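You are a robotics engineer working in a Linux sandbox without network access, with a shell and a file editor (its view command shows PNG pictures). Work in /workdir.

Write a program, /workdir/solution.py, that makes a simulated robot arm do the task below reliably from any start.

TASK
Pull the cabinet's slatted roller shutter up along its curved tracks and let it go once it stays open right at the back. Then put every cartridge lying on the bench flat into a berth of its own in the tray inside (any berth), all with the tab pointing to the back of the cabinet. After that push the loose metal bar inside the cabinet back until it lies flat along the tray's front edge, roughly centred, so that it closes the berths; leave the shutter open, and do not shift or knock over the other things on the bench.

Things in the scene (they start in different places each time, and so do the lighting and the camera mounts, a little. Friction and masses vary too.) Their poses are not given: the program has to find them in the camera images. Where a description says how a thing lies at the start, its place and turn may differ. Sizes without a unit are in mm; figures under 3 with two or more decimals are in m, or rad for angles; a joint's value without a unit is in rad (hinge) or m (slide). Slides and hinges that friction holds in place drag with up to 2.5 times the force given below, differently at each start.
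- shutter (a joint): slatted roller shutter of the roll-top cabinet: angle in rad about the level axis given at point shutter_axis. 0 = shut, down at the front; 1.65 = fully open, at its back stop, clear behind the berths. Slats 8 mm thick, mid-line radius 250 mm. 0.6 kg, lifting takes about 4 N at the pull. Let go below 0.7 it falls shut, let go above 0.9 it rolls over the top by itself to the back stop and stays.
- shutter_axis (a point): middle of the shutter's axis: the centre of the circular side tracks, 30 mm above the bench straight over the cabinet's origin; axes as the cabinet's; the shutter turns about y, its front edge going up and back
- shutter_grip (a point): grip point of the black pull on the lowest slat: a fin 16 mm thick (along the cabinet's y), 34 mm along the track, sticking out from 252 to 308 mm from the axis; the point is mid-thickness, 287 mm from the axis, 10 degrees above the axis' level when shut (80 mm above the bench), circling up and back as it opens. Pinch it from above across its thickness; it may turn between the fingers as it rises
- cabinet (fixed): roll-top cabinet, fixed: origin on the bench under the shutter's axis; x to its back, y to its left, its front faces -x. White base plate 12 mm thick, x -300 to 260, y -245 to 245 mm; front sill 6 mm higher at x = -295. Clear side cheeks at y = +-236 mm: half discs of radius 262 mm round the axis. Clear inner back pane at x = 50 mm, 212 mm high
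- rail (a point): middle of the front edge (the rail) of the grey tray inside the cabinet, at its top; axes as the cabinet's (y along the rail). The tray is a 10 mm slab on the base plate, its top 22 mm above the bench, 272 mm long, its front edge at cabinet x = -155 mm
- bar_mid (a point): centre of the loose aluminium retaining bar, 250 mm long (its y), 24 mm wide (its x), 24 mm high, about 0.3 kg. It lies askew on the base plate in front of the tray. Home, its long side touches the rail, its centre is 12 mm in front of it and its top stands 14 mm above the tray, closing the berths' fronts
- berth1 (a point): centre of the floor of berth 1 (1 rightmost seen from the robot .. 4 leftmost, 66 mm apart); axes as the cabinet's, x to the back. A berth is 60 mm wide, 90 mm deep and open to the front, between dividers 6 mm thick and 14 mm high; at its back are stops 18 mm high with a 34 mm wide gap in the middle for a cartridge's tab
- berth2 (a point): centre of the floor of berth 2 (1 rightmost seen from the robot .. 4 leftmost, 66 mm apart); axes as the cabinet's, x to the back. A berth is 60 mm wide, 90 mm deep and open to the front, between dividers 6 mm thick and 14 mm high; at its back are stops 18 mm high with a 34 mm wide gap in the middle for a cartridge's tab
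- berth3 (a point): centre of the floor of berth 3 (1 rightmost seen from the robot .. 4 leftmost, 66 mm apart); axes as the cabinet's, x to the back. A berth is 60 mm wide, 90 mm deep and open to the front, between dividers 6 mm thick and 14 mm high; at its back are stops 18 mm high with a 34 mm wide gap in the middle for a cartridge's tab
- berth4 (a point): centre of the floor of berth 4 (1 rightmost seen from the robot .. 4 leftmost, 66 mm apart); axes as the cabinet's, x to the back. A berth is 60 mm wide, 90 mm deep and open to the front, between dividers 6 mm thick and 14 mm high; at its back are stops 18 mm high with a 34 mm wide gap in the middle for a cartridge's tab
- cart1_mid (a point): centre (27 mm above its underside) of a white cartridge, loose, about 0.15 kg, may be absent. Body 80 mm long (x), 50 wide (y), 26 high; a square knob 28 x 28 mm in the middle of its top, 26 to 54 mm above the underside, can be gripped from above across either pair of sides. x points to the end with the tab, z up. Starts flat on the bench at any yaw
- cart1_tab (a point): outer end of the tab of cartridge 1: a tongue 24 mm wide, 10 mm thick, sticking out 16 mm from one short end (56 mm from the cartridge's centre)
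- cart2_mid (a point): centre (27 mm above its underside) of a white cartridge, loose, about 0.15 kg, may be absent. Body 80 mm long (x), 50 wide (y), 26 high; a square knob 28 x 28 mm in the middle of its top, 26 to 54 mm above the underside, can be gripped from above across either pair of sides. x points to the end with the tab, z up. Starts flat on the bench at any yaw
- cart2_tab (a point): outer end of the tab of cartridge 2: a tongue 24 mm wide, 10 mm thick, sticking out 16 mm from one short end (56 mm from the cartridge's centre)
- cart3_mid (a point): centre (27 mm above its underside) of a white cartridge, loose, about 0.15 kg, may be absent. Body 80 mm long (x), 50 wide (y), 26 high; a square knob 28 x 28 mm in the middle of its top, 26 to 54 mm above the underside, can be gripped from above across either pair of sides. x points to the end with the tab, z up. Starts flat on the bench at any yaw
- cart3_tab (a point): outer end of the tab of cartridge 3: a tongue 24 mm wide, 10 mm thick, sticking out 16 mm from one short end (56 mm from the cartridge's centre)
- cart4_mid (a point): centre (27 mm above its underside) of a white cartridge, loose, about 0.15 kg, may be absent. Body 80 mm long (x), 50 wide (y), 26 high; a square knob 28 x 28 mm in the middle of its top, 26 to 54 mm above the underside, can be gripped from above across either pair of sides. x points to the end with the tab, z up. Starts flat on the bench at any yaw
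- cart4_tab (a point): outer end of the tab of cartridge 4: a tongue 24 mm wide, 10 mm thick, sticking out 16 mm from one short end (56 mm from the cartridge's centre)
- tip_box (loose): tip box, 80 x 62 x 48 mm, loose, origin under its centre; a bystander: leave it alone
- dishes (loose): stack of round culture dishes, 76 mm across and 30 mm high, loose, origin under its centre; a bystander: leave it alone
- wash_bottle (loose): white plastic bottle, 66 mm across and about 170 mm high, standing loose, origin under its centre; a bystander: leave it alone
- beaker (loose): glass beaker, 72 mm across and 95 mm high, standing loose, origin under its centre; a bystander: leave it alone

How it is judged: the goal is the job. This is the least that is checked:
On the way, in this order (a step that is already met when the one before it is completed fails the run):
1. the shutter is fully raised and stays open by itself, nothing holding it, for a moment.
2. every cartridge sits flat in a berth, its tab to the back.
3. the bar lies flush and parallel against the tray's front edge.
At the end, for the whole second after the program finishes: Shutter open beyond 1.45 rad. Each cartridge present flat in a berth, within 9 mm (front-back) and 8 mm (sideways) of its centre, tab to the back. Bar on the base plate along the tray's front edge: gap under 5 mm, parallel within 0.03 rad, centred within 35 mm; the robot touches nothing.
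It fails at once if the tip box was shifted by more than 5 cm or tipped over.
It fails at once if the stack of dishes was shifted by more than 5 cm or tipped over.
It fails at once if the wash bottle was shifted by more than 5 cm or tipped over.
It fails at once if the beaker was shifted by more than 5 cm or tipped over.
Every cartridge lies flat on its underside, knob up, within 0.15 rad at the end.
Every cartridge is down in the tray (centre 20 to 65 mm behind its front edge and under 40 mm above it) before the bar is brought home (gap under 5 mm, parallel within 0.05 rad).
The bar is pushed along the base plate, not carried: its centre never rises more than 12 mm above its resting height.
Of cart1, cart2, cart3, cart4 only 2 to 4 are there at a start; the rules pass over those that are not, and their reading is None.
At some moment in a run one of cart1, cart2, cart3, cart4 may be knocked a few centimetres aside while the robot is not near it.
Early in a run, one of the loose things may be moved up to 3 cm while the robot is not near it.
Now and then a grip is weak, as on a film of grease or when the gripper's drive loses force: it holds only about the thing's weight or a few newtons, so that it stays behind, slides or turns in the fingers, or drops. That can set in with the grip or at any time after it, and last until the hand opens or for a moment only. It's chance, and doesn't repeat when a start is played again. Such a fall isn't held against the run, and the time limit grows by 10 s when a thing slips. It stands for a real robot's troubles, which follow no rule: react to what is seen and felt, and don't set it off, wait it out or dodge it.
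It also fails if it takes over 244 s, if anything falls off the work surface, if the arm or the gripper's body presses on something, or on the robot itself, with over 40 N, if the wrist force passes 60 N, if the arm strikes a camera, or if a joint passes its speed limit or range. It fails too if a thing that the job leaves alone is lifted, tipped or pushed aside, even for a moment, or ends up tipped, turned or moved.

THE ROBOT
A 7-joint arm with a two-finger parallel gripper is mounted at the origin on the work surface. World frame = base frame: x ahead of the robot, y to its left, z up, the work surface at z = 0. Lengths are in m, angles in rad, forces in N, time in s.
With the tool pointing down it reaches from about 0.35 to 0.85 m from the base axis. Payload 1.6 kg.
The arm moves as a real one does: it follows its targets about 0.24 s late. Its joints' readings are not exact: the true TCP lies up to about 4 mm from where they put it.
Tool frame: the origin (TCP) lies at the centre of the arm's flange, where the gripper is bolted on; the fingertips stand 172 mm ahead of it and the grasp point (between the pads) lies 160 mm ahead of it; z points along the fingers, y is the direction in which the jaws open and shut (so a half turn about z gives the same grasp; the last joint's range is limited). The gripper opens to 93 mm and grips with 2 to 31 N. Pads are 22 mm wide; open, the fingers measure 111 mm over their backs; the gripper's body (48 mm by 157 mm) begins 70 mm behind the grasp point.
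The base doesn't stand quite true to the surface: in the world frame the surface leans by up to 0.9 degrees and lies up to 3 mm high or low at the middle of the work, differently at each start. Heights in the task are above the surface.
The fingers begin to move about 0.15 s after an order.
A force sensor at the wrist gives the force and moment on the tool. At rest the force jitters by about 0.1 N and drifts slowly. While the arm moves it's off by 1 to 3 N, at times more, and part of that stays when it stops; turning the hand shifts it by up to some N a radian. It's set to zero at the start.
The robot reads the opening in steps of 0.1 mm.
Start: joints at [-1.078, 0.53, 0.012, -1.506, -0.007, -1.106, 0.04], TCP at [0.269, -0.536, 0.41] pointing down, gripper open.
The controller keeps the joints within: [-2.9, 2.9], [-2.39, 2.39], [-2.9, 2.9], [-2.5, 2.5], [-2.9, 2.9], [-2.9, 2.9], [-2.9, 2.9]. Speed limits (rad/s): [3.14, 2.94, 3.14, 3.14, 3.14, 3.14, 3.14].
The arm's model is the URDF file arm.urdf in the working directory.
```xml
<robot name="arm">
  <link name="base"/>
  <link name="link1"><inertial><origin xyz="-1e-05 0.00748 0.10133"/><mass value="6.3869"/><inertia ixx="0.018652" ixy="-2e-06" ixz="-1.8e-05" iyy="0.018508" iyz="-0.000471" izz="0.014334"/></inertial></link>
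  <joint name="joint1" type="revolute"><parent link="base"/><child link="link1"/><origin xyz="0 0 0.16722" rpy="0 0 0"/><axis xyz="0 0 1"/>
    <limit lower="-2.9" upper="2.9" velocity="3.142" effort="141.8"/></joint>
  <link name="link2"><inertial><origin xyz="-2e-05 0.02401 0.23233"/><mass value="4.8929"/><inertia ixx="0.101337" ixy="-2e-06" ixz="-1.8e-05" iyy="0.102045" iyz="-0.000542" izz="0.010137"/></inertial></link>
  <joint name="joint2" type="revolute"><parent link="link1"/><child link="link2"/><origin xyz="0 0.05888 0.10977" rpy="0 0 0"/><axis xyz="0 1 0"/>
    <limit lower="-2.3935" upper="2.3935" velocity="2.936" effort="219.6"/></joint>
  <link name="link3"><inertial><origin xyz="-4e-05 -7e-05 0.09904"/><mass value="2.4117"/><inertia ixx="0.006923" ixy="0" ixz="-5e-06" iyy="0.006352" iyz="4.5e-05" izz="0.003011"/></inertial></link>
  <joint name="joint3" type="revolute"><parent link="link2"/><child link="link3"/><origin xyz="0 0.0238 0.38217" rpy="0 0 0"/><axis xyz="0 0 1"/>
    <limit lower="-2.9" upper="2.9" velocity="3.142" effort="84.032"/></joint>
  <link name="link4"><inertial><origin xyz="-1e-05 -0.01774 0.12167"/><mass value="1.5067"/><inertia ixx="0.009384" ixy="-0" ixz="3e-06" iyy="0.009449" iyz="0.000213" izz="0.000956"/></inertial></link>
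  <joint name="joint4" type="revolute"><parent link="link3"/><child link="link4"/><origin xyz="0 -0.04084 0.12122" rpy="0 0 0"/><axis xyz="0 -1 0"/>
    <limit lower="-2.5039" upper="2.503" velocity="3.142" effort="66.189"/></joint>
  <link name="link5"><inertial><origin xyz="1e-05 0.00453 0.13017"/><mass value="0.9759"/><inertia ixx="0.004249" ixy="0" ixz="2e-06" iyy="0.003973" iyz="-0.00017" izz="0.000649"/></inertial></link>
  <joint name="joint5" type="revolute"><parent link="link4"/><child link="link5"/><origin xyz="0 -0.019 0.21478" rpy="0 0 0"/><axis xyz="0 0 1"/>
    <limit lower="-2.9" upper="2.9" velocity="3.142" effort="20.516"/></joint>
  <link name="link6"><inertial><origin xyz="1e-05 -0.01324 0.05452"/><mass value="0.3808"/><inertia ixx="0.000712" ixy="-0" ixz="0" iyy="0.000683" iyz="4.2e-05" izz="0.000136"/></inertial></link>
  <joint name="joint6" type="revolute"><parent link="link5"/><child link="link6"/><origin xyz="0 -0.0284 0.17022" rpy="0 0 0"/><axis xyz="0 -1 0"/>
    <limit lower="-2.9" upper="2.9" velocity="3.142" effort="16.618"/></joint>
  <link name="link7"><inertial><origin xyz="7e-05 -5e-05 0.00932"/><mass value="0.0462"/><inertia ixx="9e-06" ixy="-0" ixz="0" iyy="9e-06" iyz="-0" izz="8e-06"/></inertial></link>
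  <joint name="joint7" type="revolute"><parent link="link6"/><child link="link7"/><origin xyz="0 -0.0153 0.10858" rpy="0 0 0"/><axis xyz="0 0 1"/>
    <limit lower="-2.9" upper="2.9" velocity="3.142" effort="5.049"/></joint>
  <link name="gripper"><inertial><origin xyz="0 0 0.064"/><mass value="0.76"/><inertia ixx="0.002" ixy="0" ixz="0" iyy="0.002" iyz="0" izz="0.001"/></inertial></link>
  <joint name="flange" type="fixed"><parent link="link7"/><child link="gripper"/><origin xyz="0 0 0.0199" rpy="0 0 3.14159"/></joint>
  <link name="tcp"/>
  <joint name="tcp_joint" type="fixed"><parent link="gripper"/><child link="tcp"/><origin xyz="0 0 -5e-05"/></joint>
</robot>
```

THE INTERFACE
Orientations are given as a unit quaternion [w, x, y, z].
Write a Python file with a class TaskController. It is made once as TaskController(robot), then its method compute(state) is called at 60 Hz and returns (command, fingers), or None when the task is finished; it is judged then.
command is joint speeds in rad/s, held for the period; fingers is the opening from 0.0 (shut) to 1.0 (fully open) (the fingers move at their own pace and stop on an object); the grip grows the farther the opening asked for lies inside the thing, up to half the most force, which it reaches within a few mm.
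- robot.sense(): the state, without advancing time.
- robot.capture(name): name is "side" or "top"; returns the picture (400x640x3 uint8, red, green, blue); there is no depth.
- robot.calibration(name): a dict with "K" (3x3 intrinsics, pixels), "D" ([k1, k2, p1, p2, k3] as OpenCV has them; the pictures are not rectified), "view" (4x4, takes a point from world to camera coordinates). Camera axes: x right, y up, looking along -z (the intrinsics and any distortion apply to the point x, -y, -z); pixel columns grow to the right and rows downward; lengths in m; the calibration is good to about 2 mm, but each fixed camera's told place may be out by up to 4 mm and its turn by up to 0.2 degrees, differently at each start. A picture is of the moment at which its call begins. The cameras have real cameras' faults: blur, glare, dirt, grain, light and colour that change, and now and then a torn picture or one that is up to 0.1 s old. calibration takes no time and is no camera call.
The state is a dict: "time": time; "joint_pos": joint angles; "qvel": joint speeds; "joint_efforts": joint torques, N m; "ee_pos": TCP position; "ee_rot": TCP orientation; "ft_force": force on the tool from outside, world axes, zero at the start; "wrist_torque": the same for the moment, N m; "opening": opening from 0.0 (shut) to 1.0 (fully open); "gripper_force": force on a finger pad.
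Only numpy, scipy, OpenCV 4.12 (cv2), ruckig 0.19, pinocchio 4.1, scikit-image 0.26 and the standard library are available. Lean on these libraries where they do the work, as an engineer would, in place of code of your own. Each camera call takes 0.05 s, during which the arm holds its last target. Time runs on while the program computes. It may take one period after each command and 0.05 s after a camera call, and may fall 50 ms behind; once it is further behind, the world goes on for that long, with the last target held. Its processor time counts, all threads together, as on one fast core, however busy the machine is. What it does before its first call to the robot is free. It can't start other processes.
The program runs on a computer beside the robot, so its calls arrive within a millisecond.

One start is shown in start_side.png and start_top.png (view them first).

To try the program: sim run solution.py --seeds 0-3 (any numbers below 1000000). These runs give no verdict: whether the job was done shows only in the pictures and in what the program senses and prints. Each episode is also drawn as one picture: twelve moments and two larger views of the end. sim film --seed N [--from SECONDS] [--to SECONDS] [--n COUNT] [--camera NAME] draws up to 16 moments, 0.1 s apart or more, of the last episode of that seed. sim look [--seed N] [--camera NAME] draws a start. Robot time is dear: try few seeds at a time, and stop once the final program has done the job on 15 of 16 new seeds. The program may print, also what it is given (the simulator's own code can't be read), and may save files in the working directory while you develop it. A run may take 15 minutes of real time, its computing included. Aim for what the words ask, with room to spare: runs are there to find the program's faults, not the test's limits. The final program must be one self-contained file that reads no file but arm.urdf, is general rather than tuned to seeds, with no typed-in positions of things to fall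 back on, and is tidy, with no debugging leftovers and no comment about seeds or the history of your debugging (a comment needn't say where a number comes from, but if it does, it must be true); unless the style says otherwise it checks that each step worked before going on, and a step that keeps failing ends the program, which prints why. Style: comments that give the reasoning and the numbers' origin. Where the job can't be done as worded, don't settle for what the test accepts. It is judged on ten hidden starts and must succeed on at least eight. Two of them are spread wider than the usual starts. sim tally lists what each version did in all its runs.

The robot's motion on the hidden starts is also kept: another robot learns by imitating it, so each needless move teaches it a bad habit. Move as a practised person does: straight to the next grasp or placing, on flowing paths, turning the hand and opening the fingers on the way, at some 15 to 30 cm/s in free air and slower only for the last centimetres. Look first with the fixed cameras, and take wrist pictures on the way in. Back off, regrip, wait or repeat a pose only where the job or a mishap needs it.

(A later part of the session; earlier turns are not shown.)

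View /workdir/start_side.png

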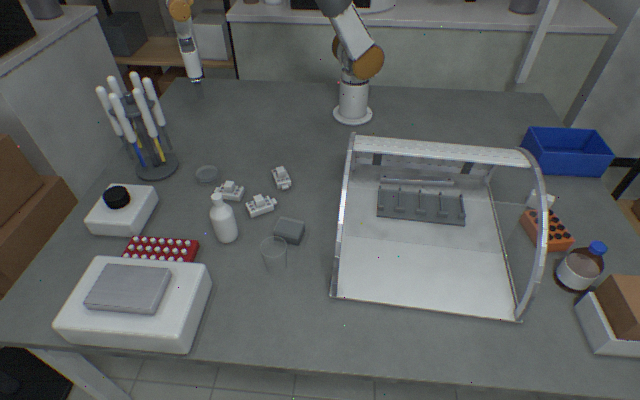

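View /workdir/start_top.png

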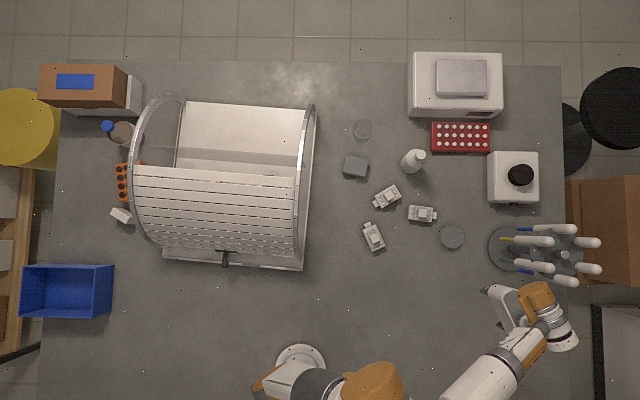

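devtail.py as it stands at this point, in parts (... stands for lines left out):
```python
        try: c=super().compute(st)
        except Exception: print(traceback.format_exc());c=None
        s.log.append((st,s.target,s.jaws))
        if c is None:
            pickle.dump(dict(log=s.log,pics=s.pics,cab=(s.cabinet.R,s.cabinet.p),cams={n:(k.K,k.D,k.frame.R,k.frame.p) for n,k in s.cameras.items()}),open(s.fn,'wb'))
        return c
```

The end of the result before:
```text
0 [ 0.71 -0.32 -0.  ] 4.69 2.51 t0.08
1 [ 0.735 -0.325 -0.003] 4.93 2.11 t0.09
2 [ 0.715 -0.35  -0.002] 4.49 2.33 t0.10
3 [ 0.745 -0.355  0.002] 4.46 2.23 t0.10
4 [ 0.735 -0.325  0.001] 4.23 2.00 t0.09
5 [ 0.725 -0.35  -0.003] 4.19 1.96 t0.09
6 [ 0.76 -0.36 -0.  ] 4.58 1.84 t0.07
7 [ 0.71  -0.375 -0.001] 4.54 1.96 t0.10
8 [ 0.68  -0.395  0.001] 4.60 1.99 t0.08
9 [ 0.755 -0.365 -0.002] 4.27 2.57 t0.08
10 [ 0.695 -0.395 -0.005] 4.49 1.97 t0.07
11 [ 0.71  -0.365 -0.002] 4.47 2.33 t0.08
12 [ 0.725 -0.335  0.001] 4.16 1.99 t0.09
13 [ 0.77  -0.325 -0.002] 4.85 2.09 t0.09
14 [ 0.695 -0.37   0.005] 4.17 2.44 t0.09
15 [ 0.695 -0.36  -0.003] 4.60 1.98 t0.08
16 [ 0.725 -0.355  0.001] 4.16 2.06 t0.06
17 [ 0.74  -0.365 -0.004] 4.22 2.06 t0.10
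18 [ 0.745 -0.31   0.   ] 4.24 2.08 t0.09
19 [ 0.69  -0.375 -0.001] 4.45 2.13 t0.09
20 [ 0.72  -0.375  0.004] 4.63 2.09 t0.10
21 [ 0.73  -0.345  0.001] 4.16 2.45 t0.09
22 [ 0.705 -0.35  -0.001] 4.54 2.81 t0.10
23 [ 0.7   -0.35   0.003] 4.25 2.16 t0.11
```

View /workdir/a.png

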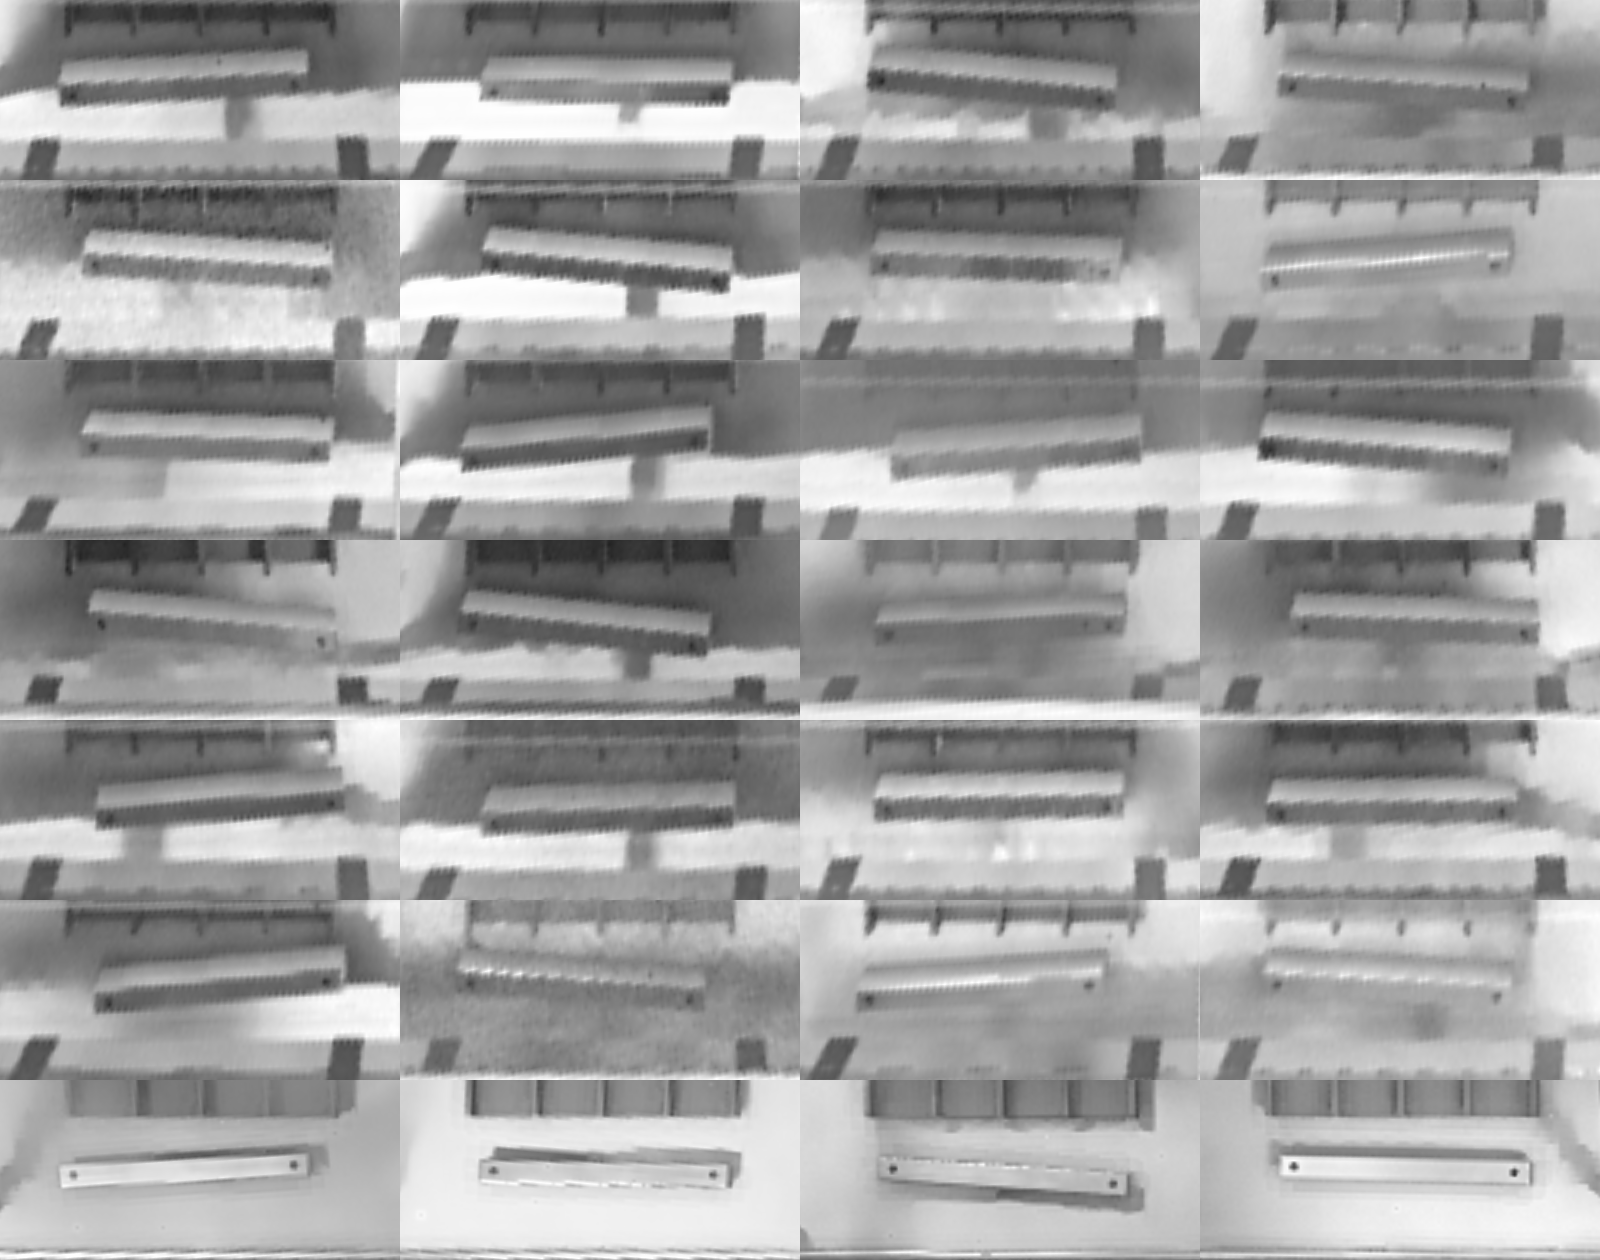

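```bash
cd /workdir; python3 - <<'E'
from ed import *
s=rd('a_head')
s=sub(s,"BAR_HOLES = 0.113                           # two dark holes, this far from its middle in the pictures","BAR_SCREWS = 0.110                          # two dark screws, this far from its middle in the pictures\nBAR_HOME = RAIL_X - BAR_HALF_WIDTH")
s=sub(s,"TRAY_BACK = -0.035","TRAY_BACK = -0.036")
s=sub(s,"import time\n","")
s=sub(s,"from dataclasses import dataclass\n","from dataclasses import dataclass\nfrom itertools import product\n")
s=sub(s,"KNOB_WIDTH = 0.028","KNOB_WIDTH, BODY_WIDTH = 0.028, 0.050\nMIDDLE = 0.027 * Z")
wr('a_head',s)

s=rd('c_cart')
s=cut(s,"def slid(","CARTRIDGE_OUTLINE =",'''# Ways to move a cartridge in a fit, as (shift, turn about its middle); each is about a third of a pixel.
NUDGES = np.diag([0.001, 0.001, 0.001, 0.04, 0.04, 0.025])
SLIDE, SLIDE_AND_RISE, SLIDE_AND_TIP = NUDGES[[0, 1, 5]], NUDGES[[0, 1, 2, 5]], NUDGES[[0, 1, 3, 4, 5]]


def centred(R, middle):
    """Frame of a cartridge with its middle at a given point."""
    return Frame(R, middle - R @ MIDDLE)


def moved(frame, change):
    return centred(turn(change[3:]) @ frame.R, frame(MIDDLE) + change[:3])


def likeness(view, frame):
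    return Patch(*view, frame).likeness(frame)


def fit_cartridge(views, frame, nudges=SLIDE, rounds=4):
    """Move a cartridge until its drawing matches the (image, camera) views (Gauss-Newton)."""
    for _ in range(rounds):
        patches = [Patch(*view, frame) for view in views]

        def residual(f):
            return np.concatenate([p.compare(f)[0] for p in patches])

        J = np.stack([residual(moved(frame, d)) - residual(moved(frame, -d)) for d in nudges], 1) / 2
        step = np.clip(-np.linalg.solve(J.T @ J + 1e-4 * np.eye(len(nudges)), J.T @ residual(frame)), -4, 4)
        frame = moved(frame, step @ nudges)
        if np.abs(step).max() < 0.3:
            break
    return frame


''')
s=cut(s,"def box_faces","class Patch",'''# Corners of each face of the cartridge's boxes: [box, axis, low or high, corner].
FACES = np.array([[[box[np.roll([[end, 0, 0], [end, 0, 1], [end, 1, 1], [end, 1, 0]], axis, 1), [0, 1, 2]]
                    for end in (0, 1)] for axis in range(3)] for box in (BODY, TAB, KNOB)])
CORNERS = FACES.reshape(-1, 3)
WELL_RIMS = np.concatenate([WELL_RADIUS * CIRCLE + [x, y, BODY[1, 2]] for x, y in WELLS])


def draw_cartridge(camera, frame, origin, size):
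    """A cartridge as four layers: its faces across x, y and z, and its wells. How bright each layer is
    stays open, since the light is not known."""
    fine = 3        # subpixels to the pixel
    eye = frame.local(camera.frame.p)
    pixels = camera.project(frame(np.concatenate([CORNERS, WELL_RIMS])))
    faces, wells = np.split(np.rint(((pixels - origin + 0.5) * fine - 0.5) * 16).astype(np.int32), [len(CORNERS)])
    faces = faces.reshape(3, 3, 2, 4, 2)
    canvas = np.zeros((size[1] * fine, size[0] * fine, 4), np.uint8)
    # Tab and knob hide the body if the eye is beyond the face that they stand on.
    for box in np.argsort([0, eye[0] - TAB[0, 0], eye[2] - KNOB[0, 2]]):
        for axis in range(3):
            low, high = FACES[box, axis, :, 0, axis]
            if not low < eye[axis] < high:
                colour = [255 * (axis == layer) for layer in range(4)]
                cv2.fillConvexPoly(canvas, faces[box, axis, int(eye[axis] > low)], colour, shift=4)
        if box == 0 and eye[2] > BODY[1, 2]:
            cv2.fillPoly(canvas, wells.reshape(len(WELLS), -1, 2), (0, 0, 255, 255), shift=4)
    layers = cv2.resize(canvas, tuple(size), interpolation=cv2.INTER_AREA).astype(np.float32) / 255
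    return cv2.GaussianBlur(layers, (0, 0), 0.7)


def detail(image):
    """Take out what is broader than a few pixels: soft shadows and glare."""
    return image - cv2.GaussianBlur(image, (11, 11), 2.5)


def cut_out(image, origin, size):
    """Detail of a part of a picture, blurred as the drawings are."""
    part = cv2.getRectSubPix(image, tuple(size), tuple(origin + (size - 1) / 2))
    return detail(cv2.GaussianBlur(part, (0, 0), 0.7))


''')
s=cut(s,"class Patch","    def compare",'''class Patch:
    """The pixels on and closely round a cartridge, for comparison with its drawing."""

    def __init__(self, image, camera, frame):
        self.camera = camera
        outline = camera.project(frame(CORNERS))
        self.origin = np.floor(outline.min(0)).astype(int) - 5
        self.size = np.ceil(outline.max(0)).astype(int) + 6 - self.origin
        mask = np.zeros(self.size[::-1], np.uint8)
        cv2.fillConvexPoly(mask, cv2.convexHull(np.rint(outline - self.origin).astype(np.int32)), 1)
        self.mask = cv2.dilate(mask, cv2.getStructuringElement(cv2.MORPH_ELLIPSE, (7, 7))) > 0
        self.values = cut_out(image, self.origin, self.size)[self.mask]

''')
s=sub(s,"self.detail(self.solid.draw(self.camera, frame, self.origin, self.size))","detail(draw_cartridge(self.camera, frame, self.origin, self.size))[self.mask]")
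s=sub(s,"that a white solid explains","that the drawing explains")
s=cut(s,"def cartridge_candidates",None,'''def find_cartridges(view, bench, xs, ys):
    """Frames of the cartridges lying flat in a part of the bench: sought by their outline in a plan view,
    then fitted."""
    step, yaws = xs[1] - xs[0], np.arange(30) * np.pi / 15
    votes = edge_votes(plan_view(*view, bench, xs, ys, BODY[1, 2]), step, CARTRIDGE_OUTLINE, yaws)
    outline = votes.max(0)
    found = []
    for i, j in np.argwhere((outline == ndimage.maximum_filter(outline, int(0.06 / step))) & (outline > 0.72)):
        frame = fit_cartridge([view], bench.child(xs[i], ys[j], yaws[votes[:, i, j].argmax()]))
        reverse = frame.child(0, 0, np.pi)
        if likeness(view, reverse) > likeness(view, frame) - 0.12:      # the tab's end is in doubt
            frame = max(frame, fit_cartridge([view], reverse), key=lambda f: likeness(view, f))
        if outline[i, j] + likeness(view, frame) > 1.22:    # measured: cartridges over 1.4, the rest up to 1.1
            found.append(frame)
    return found


def find_stray(view, earlier, spots, known):
    """A cartridge lying any way up within about 0.1 m of one of the `spots`, or None. It must be new: what
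    matched in the `earlier` images is taken off, and the `known` cartridges are passed over. One camera
    leaves its distance open."""
    image, camera = view
    postures = [turn(v) for v in ([0, 0, 0], np.pi / 2 * X, -np.pi / 2 * X, np.pi * X, -np.pi / 2 * Y)]
    small, large = np.array([46, 46]), np.array([106, 106])
    guesses = []
    for spot in spots:
        middle = np.array([spot[0], spot[1], 0.035])
        at = np.rint(camera.project(middle)).astype(int)
        per_pixel = np.linalg.inv(camera.project(middle + 0.01 * np.array([X, Y])) - camera.project(middle)) * 0.01
        cells = np.stack(np.meshgrid(*2 * [np.arange(61) - 30]), -1) @ per_pixel + middle[:2]
        free = np.all([np.linalg.norm(cells - f.p[:2], axis=-1) > 0.035 for f in known], 0)
        parts = [cut_out(picture, at - large // 2, large) for picture in (image, *earlier)]
        for kind, yaw in product(range(len(postures)), np.arange(24) * np.pi / 12):
            R = turn(yaw * Z) @ postures[kind]
            layers = draw_cartridge(camera, centred(R, middle), at - small // 2, small)
            template = detail(layers @ np.float32([*(0.2 + 0.8 * np.abs(R[2])), -0.3]))
            now, *before = (cv2.matchTemplate(part, template, cv2.TM_CCORR_NORMED) for part in parts)
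            score = (now - np.maximum(np.max(before, 0), 0)) * free
            best = np.unravel_index(score.argmax(), score.shape)
            guesses.append((score[best], kind, centred(R, np.r_[cells[best], middle[2]])))

    def novelty(frame):
        return likeness(view, frame) - max(likeness((picture, camera), frame) for picture in earlier)

    guesses.sort(key=lambda guess: -guess[0])
    starts = [frame for kind in range(len(postures))
              for frame in sorted([f for _, k, f in guesses if k == kind][:12], key=novelty)[-(2 if kind else 4):]]
    fits = sorted((fit_cartridge([view], frame, SLIDE_AND_TIP, 4) for frame in starts), key=novelty)
    fits = [fit_cartridge([view], frame, SLIDE_AND_TIP, 10) for frame in fits[-4:]]
    best = max(fits, key=novelty)
    find_stray.all = [(novelty(f), f) for f in fits]
    return best if novelty(best) > 0.2 else None

''')
wr('c_cart',s)

s=rd('d_things')
s=cut(s,"def find_cartridges","def contrast","")
s=sub(s,"    find_bottle.s = score.reshape(len(xs), len(ys))\n","")
s=cut(s,"def refit_tray",None,'''def find_bar(views, cabinet):
    """The bar's (x, y, yaw) in the cabinet and how well it shows (0 to 1), from weighted views. The metal
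    may be lighter or darker than the plate, so edges of either sign count, and so do its dark screws."""
    step, pad = 0.0015, (50, 90)
    xs, ys = np.arange(-0.355, -0.085, step), np.arange(-0.235, 0.235, step)
    cues = []
    for weight, (image, camera) in views:
        plan = plan_view(image, camera, cabinet, xs, ys, PLATE_TOP + BAR_HEIGHT)
        along, across = (g * g for g in slopes(plan, 1.2, 0.025))
        smooth = cv2.GaussianBlur(plan, (0, 0), 1.2)
        around = np.min([np.roll(smooth, d, (0, 1)) for d in np.rint(5 * CIRCLE[:, :2]).astype(int)], 0)
        eye = cabinet.local(camera.frame.p)
        foot = BAR_HALF_WIDTH + max(BAR_HEIGHT * (eye[0] - BAR_HOME) / eye[2], 0)   # of the wall seen from behind
        cues += [(0.5 * weight, along, list(product((-BAR_HALF_WIDTH, BAR_HALF_WIDTH), np.linspace(-0.11, 0.11, 8)))),
                 (0.1 * weight, along, list(product([foot], np.linspace(-0.1, 0.1, 4)))),
                 (0.25 * weight, across, list(product((-0.006, 0, 0.006), (-BAR_HALF_LENGTH, BAR_HALF_LENGTH)))),
                 (0.25 * weight, np.tanh(np.maximum(around - smooth, 0) / 0.15), [(0, -BAR_SCREWS), (0, BAR_SCREWS)])]
    xs, ys = xs[pad[0]:-pad[0]], ys[pad[1]:-pad[1]]
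    best = (0,)
    for yaw in np.arange(-0.36, 0.361, 0.008):
        R, score = turn(yaw * Z)[:2, :2], 0
        for weight, values, points in cues:
            cells = np.rint(points @ R.T / step).astype(int) + pad
            score = score + weight / len(points) * sum(values[i:i + len(xs), j:j + len(ys)] for i, j in cells)
        score[xs + BAR_HALF_LENGTH * abs(yaw) > BAR_HOME + 0.004] = 0      # it cannot overlap the tray
        i, j = np.unravel_index(score.argmax(), score.shape)
        best = max(best, (score[i, j], xs[i], ys[j], yaw))
    return np.array(best[1:]), best[0] / sum(weight for weight, _, _ in cues)

''')
wr('d_things',s)

s=rd('e_motion')
s=cut(s,"GRIP_HEIGHT =",None,'''GRIP_HEIGHT = 0.043         # leaves the fingertips 5 mm above the cartridge's body
JAW_SPARE = 0.020           # the jaws pass a thing with 10 mm to spare on either side
KNOB_OPENING = KNOB_WIDTH + JAW_SPARE
# Outline of fingertips, gripper body and wrist round the grasp point, z up the tool.
EMPTY_HAND = np.concatenate([rectangle([-PAD_HALF, -0.033], [PAD_HALF, 0.033], -TIP_BEYOND),
                             rectangle([-0.024, -0.079], [0.024, 0.079], 0.070),
                             CIRCLE * [0.034, 0.09, 0] + 0.16 * Z, 0.04 * CIRCLE + 0.22 * Z, 0.09 * CIRCLE + 0.288 * Z])
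LOADED_HAND = np.concatenate([EMPTY_HAND, rectangle([-0.045, -0.045], [0.045, 0.045], -GRIP_HEIGHT)[::2],
                              0.058 * CIRCLE - GRIP_HEIGHT * Z])


class Planner:
    """Paths that leave along the tool, pass the cabinet's cheek and the bottle, and arrive along the tool."""
    TRAVEL_HEIGHT = 0.16    # a carried cartridge clears the beaker (95 mm) by 20 mm
    STRAIGHT = 0.035        # straight first and last part, until clear of neighbours and dividers
    INNER_REACH = 0.31      # closer to the base, the elbow nears its limit at travel height
    TURNING_ROOM = 0.115    # the gripper's body sweeps a radius of 83 mm

    def __init__(self, cabinet, bottle):
        self.cabinet, self.bottle = cabinet, bottle
        self.shutter_open = False

    def clearance(self, hands, shape=EMPTY_HAND):
        """Least distance of the hand's outline from the cheeks, the shutter and the bottle, for each pose."""
        hands = np.atleast_2d(hands)
        turns = Rotation.from_euler("ZY", hands[:, 3:] * [1, -1]).as_matrix()
        points = hands[:, None, :3] + shape @ turns.transpose(0, 2, 1)
        x, y, z = self.cabinet.local(points.reshape(-1, 3)).T.astype(np.float32)
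        outside = np.maximum(np.sqrt(x * x + (z - AXIS_HEIGHT) ** 2) - CHEEK_RADIUS - 0.006, 0)     # with its track
        beside = np.abs(y) - CHEEK_Y
        covered_from = 0.02 if self.shutter_open else PLATE_FRONT
        level = np.minimum(np.maximum(np.abs(beside) - 0.008, 0) ** 2,
                           np.maximum(beside, 0) ** 2 + np.maximum(covered_from - x, 0) ** 2)
        bx, by, _ = self.cabinet.local(self.bottle).tolist()
        bottle = np.maximum(np.sqrt((x - bx) ** 2 + (y - by) ** 2) - np.interp(z, *BOTTLE.T), z - BOTTLE[-1, 0])
        return np.minimum(np.sqrt(outside ** 2 + level), bottle).reshape(len(hands), -1).min(1)

    def way_out(self, hand, direction, height, shy):
        """Two corners that lead from a pose up to travel height; if `shy`, also out to where it can turn."""
        if direction is None:
            direction = -hand_rotation(hand)[:, 2]
        near, far = hand[:3] + np.outer([self.STRAIGHT, self.STRAIGHT + 0.02], direction)
        x, y, z = self.cabinet.local(far)
        beside = abs(y) - CHEEK_Y
        if np.any(direction):
            z = max(z, height - (0.025 if beside < 0 else 0))       # nothing inside is as tall as the beaker
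        if shy and abs(beside) < self.TURNING_ROOM:
            y = np.sign(y) * (CHEEK_Y + np.sign(beside) * self.TURNING_ROOM)
        return [near, self.cabinet([x, y, z])]

    def route(self, start, goal, shape=EMPTY_HAND, leave=None, enter=None, height=TRAVEL_HEIGHT):
        """The shortest clear path, direct or through a gate outside the cheek's rim. A load is kept low, so
        that it has not far to fall. `leave` and `enter` replace the tool's axis as the way out of the two
        ends; FREE is for an end in free air."""
        plans = [(None, height + extra) for extra in (0, 0.1, 0.2)]
        y0, y1 = self.cabinet.local([start[:3], goal[:3]])[:, 1]
        for cheek in (-CHEEK_Y, CHEEK_Y):
            if min(y0, y1) - 0.05 < cheek < max(y0, y1) + 0.05:
                for z, radius in product(np.arange(self.TRAVEL_HEIGHT, 0.37, 0.04), (0.315, 0.345, 0.375)):
                    x = -np.sqrt(max(radius ** 2 - (z - AXIS_HEIGHT) ** 2, 0))
                    plans.append((np.array([x, cheek, z]), (z + height) / 2))

        def build(gate, top, shy, turning, count):
            posts = np.outer([-1, 1], np.sign(y1 - y0) * (self.TURNING_ROOM if shy else 0.07) * Y)
            middle = curve([*self.way_out(start, leave, top, shy), *([] if gate is None else self.cabinet(gate + posts)),
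                            *self.way_out(goal, enter, top, shy)[::-1]], count)
            along = distance_along(middle)
            u = np.interp(along / along[-1], turning, [0, 1])[:, None]
            middle = np.c_[middle, start[3:] + u * u * (3 - 2 * u) * (goal[3:] - start[3:])]
            return np.concatenate([np.linspace(start, middle[0], count // 8)[:-1], middle,
                                   np.linspace(middle[-1], goal, count // 8)[1:]])

        def judge(plan):
            path = build(*plan, 48)
            along, gap = distance_along(path), self.clearance(path, shape)
            # 20 mm is wanted, which covers the corners that the lagging arm cuts; less only near a tight end.
            wanted = np.minimum(0.02, np.minimum(gap[0] + 0.05 * along, gap[-1] + 0.05 * (along[-1] - along)) - 0.003)
            reach = np.hypot(path[:, 0], path[:, 1])
            cramped = min(self.INNER_REACH, reach[0], reach[-1]) - reach.min()
            fault = max((wanted - gap).max(), 0) + 0.3 * cramped
            cost = along[-1] + (1.5 if shape is LOADED_HAND else 0) * path[:, 2].max() + 100 * fault
            return cost, fault, gap.min() >= min(0.006, gap[0] - 0.003, gap[-1] - 0.003), plan

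        tried = []
        for style in ((False, (0.05, 0.95)), (True, (0.12, 0.88)), (True, (0.4, 0.95)), (True, (0.05, 0.6))):
            tried += [judge(plan + style) for plan in plans]
            _, fault, safe, plan = min(tried, key=lambda verdict: verdict[0])
            if fault < 0.002:
                break
        if not safe:
            raise Failure("there is no clear way for the hand")
        return build(*plan, 400)

''')
s=sub(s,"def timed(",'''def distance_along(path):
    return np.r_[0, np.cumsum(np.linalg.norm(np.diff(path[:, :3], axis=0), axis=1) + 1e-12)]


def timed(''')
s=sub(s,"    steps = np.diff(path, axis=0)\n","    path = path[np.r_[True, np.abs(np.diff(path, axis=0)).max(1) > 1e-8]]\n    steps = np.diff(path, axis=0)\n")
s=sub(s,"def timed(path, speed=SPEED, creep=None):","def timed(path, speed=SPEED, creep=None, touch=TOUCH_SPEED):")
s=sub(s,"np.minimum(v, TOUCH_SPEED +","np.minimum(v, touch +")
s=sub(s,"eases down to touching speed","eases down to the speed `touch`")
s=sub(s,"SPEED, ACCELERATION = 0.30, 0.9\n","FREE = np.zeros(3)\nSPEED, ACCELERATION = 0.30, 0.9\n")
wr('e_motion',s)
E
cat > src/f_job.py <<'E'

# ---------------------------------------------------------------------------------------------
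# The job
# ---------------------------------------------------------------------------------------------

@dataclass
class Transfer:
    """How one cartridge is to be moved."""
    cartridge: Frame
    take: np.ndarray
    put: np.ndarray
    width: float
    berth: int | None       # None if it is only set upright on the bench


class TaskController:
    PULL_END = 1.62         # 9 mm short of the back stop, so that the arm never presses on it

    def __init__(self, robot):
        cv2.setNumThreads(1)
        self.robot = robot
        self.arm = Kinematics()
        self.forces = deque(maxlen=3)
        self.jaws = STROKE
        self.leave = FREE                   # the way out of the present pose (see Planner.route)
        self.arm_offset = np.zeros(3)       # where the arm feels the cabinet to be, less where it is seen
        self.filled = set()                 # berths
        self.failed_grips = []
        self.lost_at = None                 # where a cartridge last went astray
        self.empty_tray_image = None
        self.job = self.run()

    def compute(self, state):
        self.state = state
        self.hand = self.arm.hand(np.asarray(state["joint_pos"]))
        self.forces.append(state["ft_force"])
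        try:
            return next(self.job, None)
        except Failure as failure:
            print(f"Stopped: {failure}.")
            return None

    def run(self):
        self.joints, self.target = np.array(self.state["joint_pos"]), self.hand     # the arm trails these
        self.survey()
        yield from self.open_shutter()
        for _ in range(4):
            yield from self.load_tray()
            if (yield from self.close_berths()):
                print(f"Done: {len(self.filled)} cartridges are berthed, the bar is home and the shutter is open.")
                return
        raise Failure("the cartridges would not stay seated")

    # ----- Senses -----

    @property
    def force(self):
        return np.mean(self.forces, 0)

    @property
    def opening(self):
        return self.state["opening"] * STROKE

    def released(self):
        return self.opening > self.jaws - 0.012

    def arrived(self, within):
        return np.linalg.norm(self.hand[:3] - self.target[:3]) < within

    def bumped(self):
        return np.linalg.norm(self.state["ft_force"]) > 12      # well above the sensor's error in motion

    def look(self, name, shots=1):
        return develop([self.robot.capture(name) for _ in range(shots)]), self.cameras[name]

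    def survey(self):
        self.cameras = {n: Camera.from_calibration(self.robot.calibration(n)) for n in ("top", "side")}
        images = {n: self.look(n, 3)[0] for n in self.cameras}
        self.cabinet, self.cameras = survey_cabinet(images, self.cameras)
        views = self.first_top, self.first_side = [(images[n], camera) for n, camera in self.cameras.items()]
        self.yaw = heading(self.cabinet)
        self.bench = self.cabinet.child(*self.cabinet.local([0, 0, 0])[:2], -self.yaw)
        self.planner = Planner(self.cabinet, find_bottle(views, self.bench, *self.bench_grid(0.005)))
        self.first_places = find_cartridges(self.first_top, self.bench, *self.bench_grid(0.003))
        self.count = len(self.first_places)
        # The cabinet's plane is less sure this far out: set its height by the two best seen cartridges.
        clear = sorted(self.first_places, key=lambda frame: likeness(self.first_side, frame))[-2:]
        rises = [fit_cartridge(views, frame, SLIDE_AND_RISE, 3).p[2] - frame.p[2] for frame in clear]
        self.bench = self.bench.child(0, 0, 0, np.clip(sum(rises) / (len(rises) + 0.5), -0.006, 0.006))
        self.note('survey', self.cabinet.p, self.yaw, self.count, np.array(rises) * 1e3)

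    def bench_grid(self, step):
        """The bench within the arm's reach, on the roomier side of the cabinet."""
        ys = np.arange(-0.68, 0.68, step)
        return np.arange(0.18, 0.92, step), ys[(self.cabinet.p[1] - ys) * np.sign(self.cabinet.p[1]) > 0.18]

    def in_cabinet(self, point, yaw=0.0, lean=0.0):
        return pose(self.cabinet(point + self.arm_offset), self.yaw + yaw, lean)

    # ----- Moves -----

    def command(self, target):
        self.target = target
        speeds = (self.arm.solve(target, self.joints) - self.joints) / DT
        speeds /= max(1, np.abs(speeds).max() / 2.8)        # the slowest joint's limit is 2.94 rad/s
        self.joints = self.joints + speeds * DT
        return speeds, self.jaws / STROKE

    def follow(self, poses, stop=lambda: False):
        """Play timed poses; returns True if `stop` cut them short."""
        for target in poses:
            if stop():
                return True
            yield self.command(target)
        return False

    def hold(self, done, seconds):
        """Keep the target until `done`, at most so long; returns whether it came true."""
        return (yield from self.follow([self.target] * int(seconds / DT), done))

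    def reach(self, poses, within=np.inf):
        """Follow poses through free air and let the arm catch up. If the hand meets something instead,
        take the pressure off and return False."""
        self.leave = None
        if not (yield from self.follow(poses, self.bumped)):
            yield from self.hold(lambda: self.arrived(within) or self.bumped(), 1.0)
        if not self.bumped():
            return True
        print("The hand met something on its way.")
        away = self.state["ft_force"] / np.linalg.norm(self.state["ft_force"])
        self.target = self.hand + pose(0.004 * away, 0)
        yield from self.hold(lambda: False, 0.25)
        return False

    def route_to(self, goal, **options):
        return self.planner.route(self.target, goal, leave=self.leave, **options)

    def set_jaws(self, opening):
        """Order the fingers; they take about 0.3 s, which is when the cameras are read."""
        self.jaws = opening
        yield self.command(self.target)

    def uncover(self, points, margin):
        """If the arm hides these points from the top camera, make the shortest move that shows them."""
        points, eye = np.atleast_2d(points), self.cameras["top"].frame.p
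        if self.arm.hides(self.target, eye, points, margin):
            x, y, z, yaw, _ = self.target
            twist = np.clip(np.arctan2(y, x) - yaw, -2.6, 2.6)
            places = [pose([r * np.cos(b), r * np.sin(b), max(z, Planner.TRAVEL_HEIGHT)], b - twist)
                      for r, b in product(np.arange(0.33, 0.58, 0.04), np.arange(-1.1, 1.3, 0.1))]
            for place in sorted(places, key=lambda p: np.linalg.norm(p[:3] - self.target[:3])):
                if self.planner.clearance(place)[0] > 0.03 and not self.arm.hides(place, eye, points, margin):
                    if (yield from self.reach(timed(self.route_to(place, enter=FREE)))):
                        self.leave = FREE
                    break
        yield from self.hold(lambda: self.arrived(0.01), 1.0)

    # ----- Shutter -----

    def open_shutter(self):
        # Far back the hand leans, just enough to keep the elbow from stretching.
        end = self.cabinet(pull_point(self.PULL_END)) + 0.02 * (X + Z)
        lean = next((a for a in np.arange(0, 0.8, 0.1) if self.arm.reaches(pose(end, self.yaw, a))), 0.8)
        angle = 0.0
        for _ in range(6):
            let_go_at = yield from self.pull_shutter(angle, lean)
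            if let_go_at > 1.5:
                break
            print(f"The pull was lost at {let_go_at:.2f} rad.")
            if angle + 0.02 < let_go_at < 0.55:
                angle = 0.0                 # from so low it falls shut
                continue
            yield from self.uncover(self.cabinet([pull_point(a) for a in np.linspace(0, 1.65, 12)]), 0.03)
            angle = yield from self.shutter_at_rest()
            if angle > 1.5:
                break
        else:
            raise Failure("the shutter would not open")
        self.planner.shutter_open = True

    def shutter_at_rest(self):
        angle = np.inf
        for _ in range(15):
            before, angle = angle, find_shutter(*self.look("top", 3), self.cabinet)
            if abs(angle - before) < 0.01:
                break
            yield from self.hold(lambda: False, 0.15)
        self.note('shutter', angle)
        return angle

    def pull_shutter(self, angle, lean):
        """Take the pull at `angle` and lead it to the back. Returns the angle up to which it was held."""
        arc = np.array([self.in_cabinet(pull_point(a), lean=lean * (a / self.PULL_END) ** 2)
                        for a in np.linspace(angle, self.PULL_END, 200)])
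        track = [(angle, 0.0)]

        def lost():
            if self.opening < PULL_THICK / 2 or np.linalg.norm(self.force) > 40:
                return True
            # The arm is soft (about 2 N/mm measured), so the pull draws it into the cabinet's mid-plane;
            # what the fingers are held apart by adds to that.
            x, y, z = self.cabinet.local(self.hand[:3])
            pried = max(self.opening - PULL_THICK, 0) / 2 * np.sign(self.force @ self.cabinet.R[:, 1])
            track.append((np.arctan2(z - AXIS_HEIGHT, -x) - PULL_SHUT, y + pried))
            return False

        self.jaws = KNOB_OPENING
        if (yield from self.reach(timed(self.route_to(arc[0]), creep=0, touch=0.05), 0.010)):
            self.jaws = 0.0
            yield from self.hold(lambda: self.opening < PULL_THICK + 0.004, 0.7)
            if not (yield from self.follow(timed(arc, 0.2), lost)):
                yield from self.hold(lambda: lost() or self.arrived(0.012), 0.5)
        low = [y for a, y in track if 0.05 < a < 0.6]       # the part of the arc nearest the tray's height
        if len(low) > 10:
            self.arm_offset = np.median(low) * Y
        yield from self.set_jaws(KNOB_OPENING)
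        held_to = track[-1][0]
        # At the back the fingers slide off forwards, which is their way on; elsewhere straight outwards.
        outwards = pull_point(held_to, 1) - pull_point(held_to, 0)
        self.leave = self.cabinet.R @ (0.6 * Z - X if held_to > 1.5 else outwards + 0.3 * Z)
        return held_to

    # ----- Cartridges -----

    def load_tray(self):
        for _ in range(16):
            loose = self.look_at_bench()
            self.count = min(max(self.count, len(self.filled) + len(loose), 2), 4)
            missing = self.count - len(self.filled)
            self.note('loose', [np.r_[f.p*1e3, heading(f)] for f in loose], 'bottle', self.planner.bottle*1e3, 'off', self.arm_offset*1e3)
            if not missing:
                return
            astray = len(loose) < missing or self.lost_at is not None
            if astray:
                cartridge = yield from self.search(loose, missing)
            else:
                # Front ones first and far berths first: the load then passes over no other cartridge.
                cartridge = min(loose, key=lambda frame: self.cabinet.local(frame.p)[0])
            self.lost_at = None
            transfer = self.plan_transfer(cartridge, missing, loose)
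            if not ((yield from self.take(transfer, astray)) and (yield from self.put(transfer))):
                yield from self.set_jaws(transfer.width + JAW_SPARE)
                yield from self.hold(self.released, 0.6)
            if self.lost_at is not None:
                yield from self.uncover(self.lost_at, 0.09)
        raise Failure("the cartridges would not all go into the tray")

    def look_at_bench(self):
        """The cartridges lying flat beside the cabinet; also follows the bottle, which may get moved."""
        self.top, self.side = self.look("top", 2), self.look("side")
        near = np.arange(-0.045, 0.046, 0.003)
        x, y, _ = self.bench.local(self.planner.bottle)
        self.planner.bottle = find_bottle([self.top, self.side], self.bench, x + near, y + near)
        return find_cartridges(self.top, self.bench, *self.bench_grid(0.003))

    def berth_frame(self, berth):
        return self.cabinet.child(BERTH_X, BERTH_Y[berth], 0, TRAY_TOP)

    def unseated(self, view):
        """The berths counted as filled that do not show a cartridge lying true."""
        faulty = []
        for berth in sorted(self.filled):
            seat = self.berth_frame(berth)
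            frame = fit_cartridge([view], seat)
            x, y, _ = seat.local(frame.p)
            self.note('berth', berth, x * 1e3, y * 1e3, wrap(heading(frame) - self.yaw), likeness(view, frame), likeness(view, frame.child(0, 0, np.pi)))
            # A berth has 5 mm of play each way: farther out, the cartridge is up on a divider or a stop.
            if not (-0.0075 < x < 0.0065 and abs(y) < 0.0065 and abs(wrap(heading(frame) - self.yaw)) < 0.14
                    and likeness(view, frame) > 0.25):
                faulty.append(berth)
        return faulty

    def check_tray(self):
        """Whether all is well in the tray. A badly seated cartridge counts as astray from here on."""
        self.tray_view = self.look("top", 2)
        if self.empty_tray_image is None:
            self.empty_tray_image = self.tray_view[0]
        faulty = self.unseated(self.tray_view) and self.unseated(self.look("top", 3))   # a picture may be torn
        if faulty:
            print(f"The cartridge in berth {faulty[0] + 1} is not seated.")
            self.filled.remove(faulty[0])
            self.lost_at = self.berth_frame(faulty[0]).p
        return not faulty

    def search(self, loose, missing):
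        """Find the cartridge that was dropped, knocked or badly seated."""
        if len(loose) >= missing:
            return self.settle(min(loose, key=lambda frame: np.linalg.norm(frame.p - self.lost_at)))
        earlier = [image for image in (self.first_top[0], self.empty_tray_image) if image is not None]
        known = loose + [self.berth_frame(berth) for berth in self.filled]
        found = None if self.lost_at is None else find_stray(self.top, earlier, [self.lost_at], known)
        if found is None:
            spots = self.cabinet([(x, y, 0) for x, y in product((-0.33, -0.17, -0.01), np.arange(-0.75, 0.2, 0.17))])
            yield from self.uncover(spots[6:], 0.05)
            loose = self.look_at_bench()
            if len(loose) >= missing:
                return self.settle(min(loose, key=lambda frame: self.cabinet.local(frame.p)[0]))
            found = find_stray(self.top, earlier, spots, known + loose)
        self.note('stray', [(round(n, 2), f.p * 1e3, f.R[2]) for n, f in find_stray.all])
        if found is None:
            raise Failure("a cartridge went astray and cannot be seen")
        return self.settle(found)

    def settle(self, frame):
        """Move a stray cartridge along the top camera's line of sight until it rests on something."""
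        sight = self.cameras["top"].frame.p - frame(MIDDLE)
        sight /= sight[2]
        body = np.array(list(product(*np.linspace(BODY[0] + 0.003 * (X + Y), BODY[1] - 0.003 * (X + Y), 13).T)))
        for _ in range(2):
            x, y, z = self.cabinet.local(frame(np.concatenate([body, FACES[1:].reshape(-1, 3)]))).T
            tray = (x > RAIL_X) & (x < TRAY_BACK) & (np.abs(y) < TRAY_HALF)
            divider = tray & (np.abs(y[:, None] - BERTH_Y).min(1) > 0.030)
            plate = (x > PLATE_FRONT) & (np.abs(y) < PLATE_HALF)
            bar = np.zeros(len(x), bool)
            if plate.any():
                on_bar = WORLD.child(*self.locate_bar(self.top)).local(np.c_[x, y, z])
                bar = (np.abs(on_bar[:, :2]) < [BAR_HALF_WIDTH, BAR_HALF_LENGTH]).all(1)
            ground = np.select([divider, bar, tray, plate],
                               [TRAY_TOP + DIVIDER_HEIGHT, PLATE_TOP + BAR_HEIGHT, TRAY_TOP, PLATE_TOP],
                               self.cabinet.local(self.bench.p)[2])
            frame = Frame(frame.R, frame.p + (ground - z).max() * sight)
        # On the bench it may lie on top of a bystander, which the side camera can tell.
        higher = max((Frame(frame.R, frame.p + rise * sight) for rise in np.arange(0.008, 0.06, 0.003)),
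                     key=lambda f: likeness(self.side, f))
        return higher if likeness(self.side, higher) > likeness(self.side, frame) + 0.2 else frame

    def plan_transfer(self, cartridge, missing, loose):
        """The grip and the set-down that need the least turning and keep clear of cheek and bottle."""
        upright = cartridge.R[2, 2] > 0.7
        if cartridge.R[2, 2] > -0.4:
            point, up, width, height = GRIP_HEIGHT * Z, Z, KNOB_WIDTH, GRIP_HEIGHT
        else:       # knob down: a first quarter turn, held by the body, stands it on its blunt end
            point, up, width, height = np.array([0.01, 0, 0.011]), X, BODY_WIDTH, 0.05
        berth = [b for b in range(4) if b not in self.filled][:missing][-1] if upright else None
        if upright:
            # 1 mm forward of the berth's middle, since the front is open and the back has stops.
            seats = [self.berth_frame(berth).child(-0.001, self.arm_offset[1], 0)]
        else:       # where a cartridge lay at first there is room to set one upright
            places = [f.p for f in self.first_places if all(np.linalg.norm(f.p - g.p) > 0.05 for g in loose)]
            seats = [self.bench.child(*self.bench.local(p)[:2], yaw)
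                     for p, yaw in product(sorted(places, key=lambda p: p[0])[:1], np.arange(8) * np.pi / 4)]

        def hands(frame, jaw, at, lean):
            axis = frame.R @ jaw
            yaw = np.arctan2(axis[0], -axis[1])
            return [pose(at, yaw + turns * 2 * np.pi, lean) for turns in (-1, 0, 1)
                    if abs(np.arctan2(at[1], at[0]) - yaw - turns * 2 * np.pi) < 3.3]

        options = []
        for jaw in (Y, -Y, X, -X) if up is Z else (Y, -Y):
            axis = cartridge.R @ jaw
            if abs(axis[2]) > 0.6:
                continue
            tilt = np.arctan2(-(cartridge.R @ up) @ np.cross(Z, axis), (cartridge.R @ up)[2])
            leans = [tilt * (abs(tilt) > 0.1)] if upright else tilt - np.sign(tilt) * np.array([0.6, 0.8, 1.0, 1.15])
            for lean, seat in product(leans, seats):
                for take, put in product(hands(cartridge, jaw, cartridge(point), lean),
                                         hands(seat, jaw, seat(height * Z), 0 if upright else lean - tilt)):
                    gap = self.planner.clearance([take, put]).min()
                    turning = abs(take[3] - self.target[3]) + abs(put[3] - take[3]) + 0.3 * abs(put[3] - self.yaw)
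                    failed = sum(np.linalg.norm(take[:3] - old[:3]) < 0.01 and abs(np.sin(take[3] - old[3])) < 0.3
                                 for old in self.failed_grips)
                    # The jaws centre a thing along their own axis, and a berth is tightest sideways.
                    cost = (turning + 4 * abs(jaw[0]) + 15 * abs(axis[2]) + 10 * (take[4] ** 2 + put[4] ** 2)
                            + 1500 * max(0.015 - gap, 0) + 15 * failed)
                    if gap > 0.003 and abs(lean) < 1.2:
                        options.append((cost, take, put))
        for _, take, put in sorted(options, key=lambda option: option[0]):
            if all(self.arm.reaches(raised(hand, rise)) for hand, rise in product((take, put), (0, 0.1))):
                self.note('plan', take, put, berth)
                return Transfer(cartridge, take, put, width, berth)
        raise Failure("a cartridge lies where the hand cannot take it")

    def take(self, transfer, careful):
        """Grip a cartridge; returns whether it is held. A stray one's height is less sure, so the hand is
        `careful` and comes down slowly enough to stop on a touch."""
        cartridge, grip = transfer.cartridge, transfer.take
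        self.jaws = transfer.width + JAW_SPARE
        poses = timed(self.route_to(grip), creep=0.035 * careful, touch=0.04)
        yield from self.hold(lambda: self.opening > KNOB_WIDTH + 0.006, 0.6)
        self.lost_at = cartridge.p
        glance = np.argmax(np.linalg.norm(poses[:, :3] - grip[:3], axis=1) < 0.07)
        if not (yield from self.reach(poses[:glance])):
            return False
        # A last glance from the side as the descent begins: it may have been knocked aside meanwhile.
        before = likeness(self.side, cartridge)
        if before > 0.12 and all(likeness(self.look("side"), cartridge) < 0.5 * before for _ in range(2)):
            print("The cartridge has moved.")
            return False
        if not (yield from self.reach(poses[glance:], 0.006)) and not np.allclose(self.hand[:3], grip[:3], atol=0.009):
            self.failed_grips.append(grip)
            return False
        yield from self.set_jaws(0.0)
        if np.abs(self.cabinet.local(grip[:3])[1]) > PLATE_HALF + 0.05 and not self.tray_hidden() and not self.check_tray():
            return False
        yield from self.hold(lambda: self.opening < transfer.width + 0.002, 0.7)
        if abs(self.opening - transfer.width) > 0.004:
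            print("The fingers did not close squarely on the cartridge.")
            self.failed_grips.append(grip)
            return False
        return True

    def tray_hidden(self):
        berths = np.array([self.berth_frame(berth).p for berth in self.filled | {3}])
        return self.arm.hides(self.target, self.cameras["top"].frame.p, berths, 0.025)

    def put(self, transfer):
        """Carry the held cartridge and lower it until it is felt to land; returns whether it got there."""
        place, weights = transfer.put, deque([self.force[2]], maxlen=15)

        def dropped():
            return self.opening < transfer.width - 0.008

        def landed():
            if np.linalg.norm(self.hand[:3] - place[:3]) > 0.03 or self.target[2] > self.hand[2]:
                weights.append(self.force[2])
                return False
            return self.force[2] > np.median(weights) + 3.5

        # The path runs on 12 mm past the expected floor, and its last 15 mm are at touching speed.
        path = self.planner.route(self.hand, raised(place, -0.012), LOADED_HAND, leave=Z, enter=1.2 * Z)
        poses = timed(path, creep=0.015)
        if not (yield from self.follow(poses[:40], dropped)):
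            yield from self.follow(poses[40:], lambda: dropped() or landed())
        self.leave = None
        if dropped():
            print("A cartridge slipped from the fingers.")
            self.note('drop', self.cabinet.local(self.hand[:3])*1e3)
            self.lost_at = (self.hand[:3] + self.target[:3]) / 2 * [1, 1, 0]    # it flies on as it falls
            if self.target[2] > 0.12:
                self.leave = FREE
            elif self.target[2] < self.hand[2]:
                self.target = self.hand                                         # do not come down on it
            return False
        self.note('put', (self.hand - place)[:3]*1e3, self.force)
        self.target = raised(place, self.hand[2] - place[2])
        yield from self.set_jaws(transfer.width + JAW_SPARE)
        if transfer.berth is None:
            self.lost_at = place[:3] * [1, 1, 0]
            return False
        self.filled.add(transfer.berth)
        self.lost_at = None
        return True

    # ----- Bar -----

    def locate_bar(self, top):
        """The side camera saw the bar only at the start, so it has the lesser say."""
        bar, clarity = find_bar([(1.0, top), (0.5, self.first_side)], self.cabinet)
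        self.note('bar', bar * 1e3, clarity)
        if clarity < 0.25:
            raise Failure("the bar cannot be seen")
        return bar

    def close_berths(self):
        """Push the bar home. Returns False, with the bar untouched, if a cartridge turns out badly seated."""
        bar = self.locate_bar(self.tray_view)
        for attempt in range(5):
            x, y, yaw = bar
            frame = WORLD.child(x, y, yaw)
            if abs(y) < 0.025 + 0.2 * (BAR_HOME - x):
                # The spread fingers square the bar up. A slant within the friction cone also centres it.
                lead = BAR_HALF_WIDTH + PAD_HALF
                y -= np.clip(y, *(0.3 * abs(BAR_HOME - x) * np.array([-1, 1])))
                start, end = pose(frame([-lead - 0.012, 0, 0]), yaw), pose([BAR_HOME - lead, y, 0], 0)
                jaws, beyond = STROKE, 0.012
            else:           # too far to one side: first push it along by its end
                lead = np.sign(y) * (BAR_HALF_LENGTH + PAD_HALF)
                start, end = (pose(frame([0, lead + d, 0]), yaw + np.pi / 2) for d in (np.sign(y) * 0.01, -y))
                jaws, beyond = 0.0, 0.0
            flip = np.pi * np.round((self.target[3] - self.yaw - start[3]) / np.pi)
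            # The fingertips run 9 mm above the plate, below the middle of the bar so as not to roll it.
            height = (PLATE_TOP + 0.009 + TIP_BEYOND) * Z
            for half_turns in (flip, 0):
                push = [self.in_cabinet(p[:3] + height, p[3] + half_turns) for p in (start, end)]
                if all(map(self.arm.reaches, push)):
                    break
            if (yield from self.go_behind_bar(push[0], jaws)):
                if attempt == 0 and self.unseated(self.look("top", 2)):
                    yield from self.uncover([self.berth_frame(berth).p for berth in self.filled], 0.07)
                    if not self.check_tray():
                        return False
                    continue
                felt_home = yield from self.push_bar(*push, beyond, 6 + 2 * attempt)
            else:
                felt_home = False
            yield from self.uncover(self.cabinet([[BAR_HOME, y + d, PLATE_TOP] for d in (-0.11, 0, 0.11)]), 0.0)
            view = self.look("top", 3)
            bar, clarity = find_bar([(1.0, view)], self.cabinet)
            self.note('bar after', bar * 1e3, clarity, felt_home)
            seen_home = bar[0] > BAR_HOME - 0.0035 and abs(bar[1]) < 0.03 and abs(bar[2]) < 0.02
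            if seen_home or (felt_home and clarity < 0.45):     # in glare the touch has to do
                if self.unseated(view) or find_shutter(*view, self.cabinet) < 1.5:
                    raise Failure("the bar is home, but a cartridge or the shutter is not seen in its place")
                return True
        raise Failure("the bar would not go home")

    def go_behind_bar(self, start, jaws):
        poses = timed(self.route_to(start, height=0.135), creep=0.005, touch=0.05)
        yield from self.hold(self.released, 0.6)
        clear = poses[:, 2].argmax()        # the fingers change once they are above the knobs
        if not (yield from self.reach(poses[:clear])):
            return False
        self.jaws = jaws
        return (yield from self.reach(poses[clear:]))

    def push_bar(self, start, end, beyond, limit):
        """Push from `start` to `end` and feel up to `beyond` farther for the rail, then back away to the
        front. Returns whether the bar stopped where the rail is."""
        yield from self.hold(lambda: self.arrived(0.005), 0.5)
        back, free = self.cabinet.R[:, 0], self.force
        path = curve([start, end - pose(beyond / 2 * back, 0), end, end + pose(beyond * back, 0)])
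        stopped = yield from self.follow(timed(path, 0.1, creep=beyond + 0.002), lambda: (free - self.force) @ back > limit)
        if not stopped:
            yield from self.hold(lambda: self.arrived(0.002), 0.4)
        short = (end - self.hand)[:3] @ back
        self.note('push', stopped, short * 1e3, self.force - free)
        away = (start - end)[:3] / np.linalg.norm((start - end)[:3])
        corners = [self.hand, self.hand + pose(0.015 * away, 0)]
        if beyond:
            corners.append(end + pose(0.07 * Z - 0.11 * back, 0))
        yield from self.follow(timed(curve(corners)))
        self.leave = FREE if beyond else None
        return stopped and abs(short) < 0.004

    def note(self, *a):
        pass
E
python3 - <<'E'
s=open('/workdir/devtail.py').read()
s=s.replace("        if c is None:\n","        if c is None or (np.linalg.norm(st['ft_force'])>42 and not hasattr(s,'dumped')):\n            s.dumped=1\n")
open('/workdir/devtail.py','w').write(s)
E
./go.sh 2,4,6,9 | grep -v 'drawn'
```

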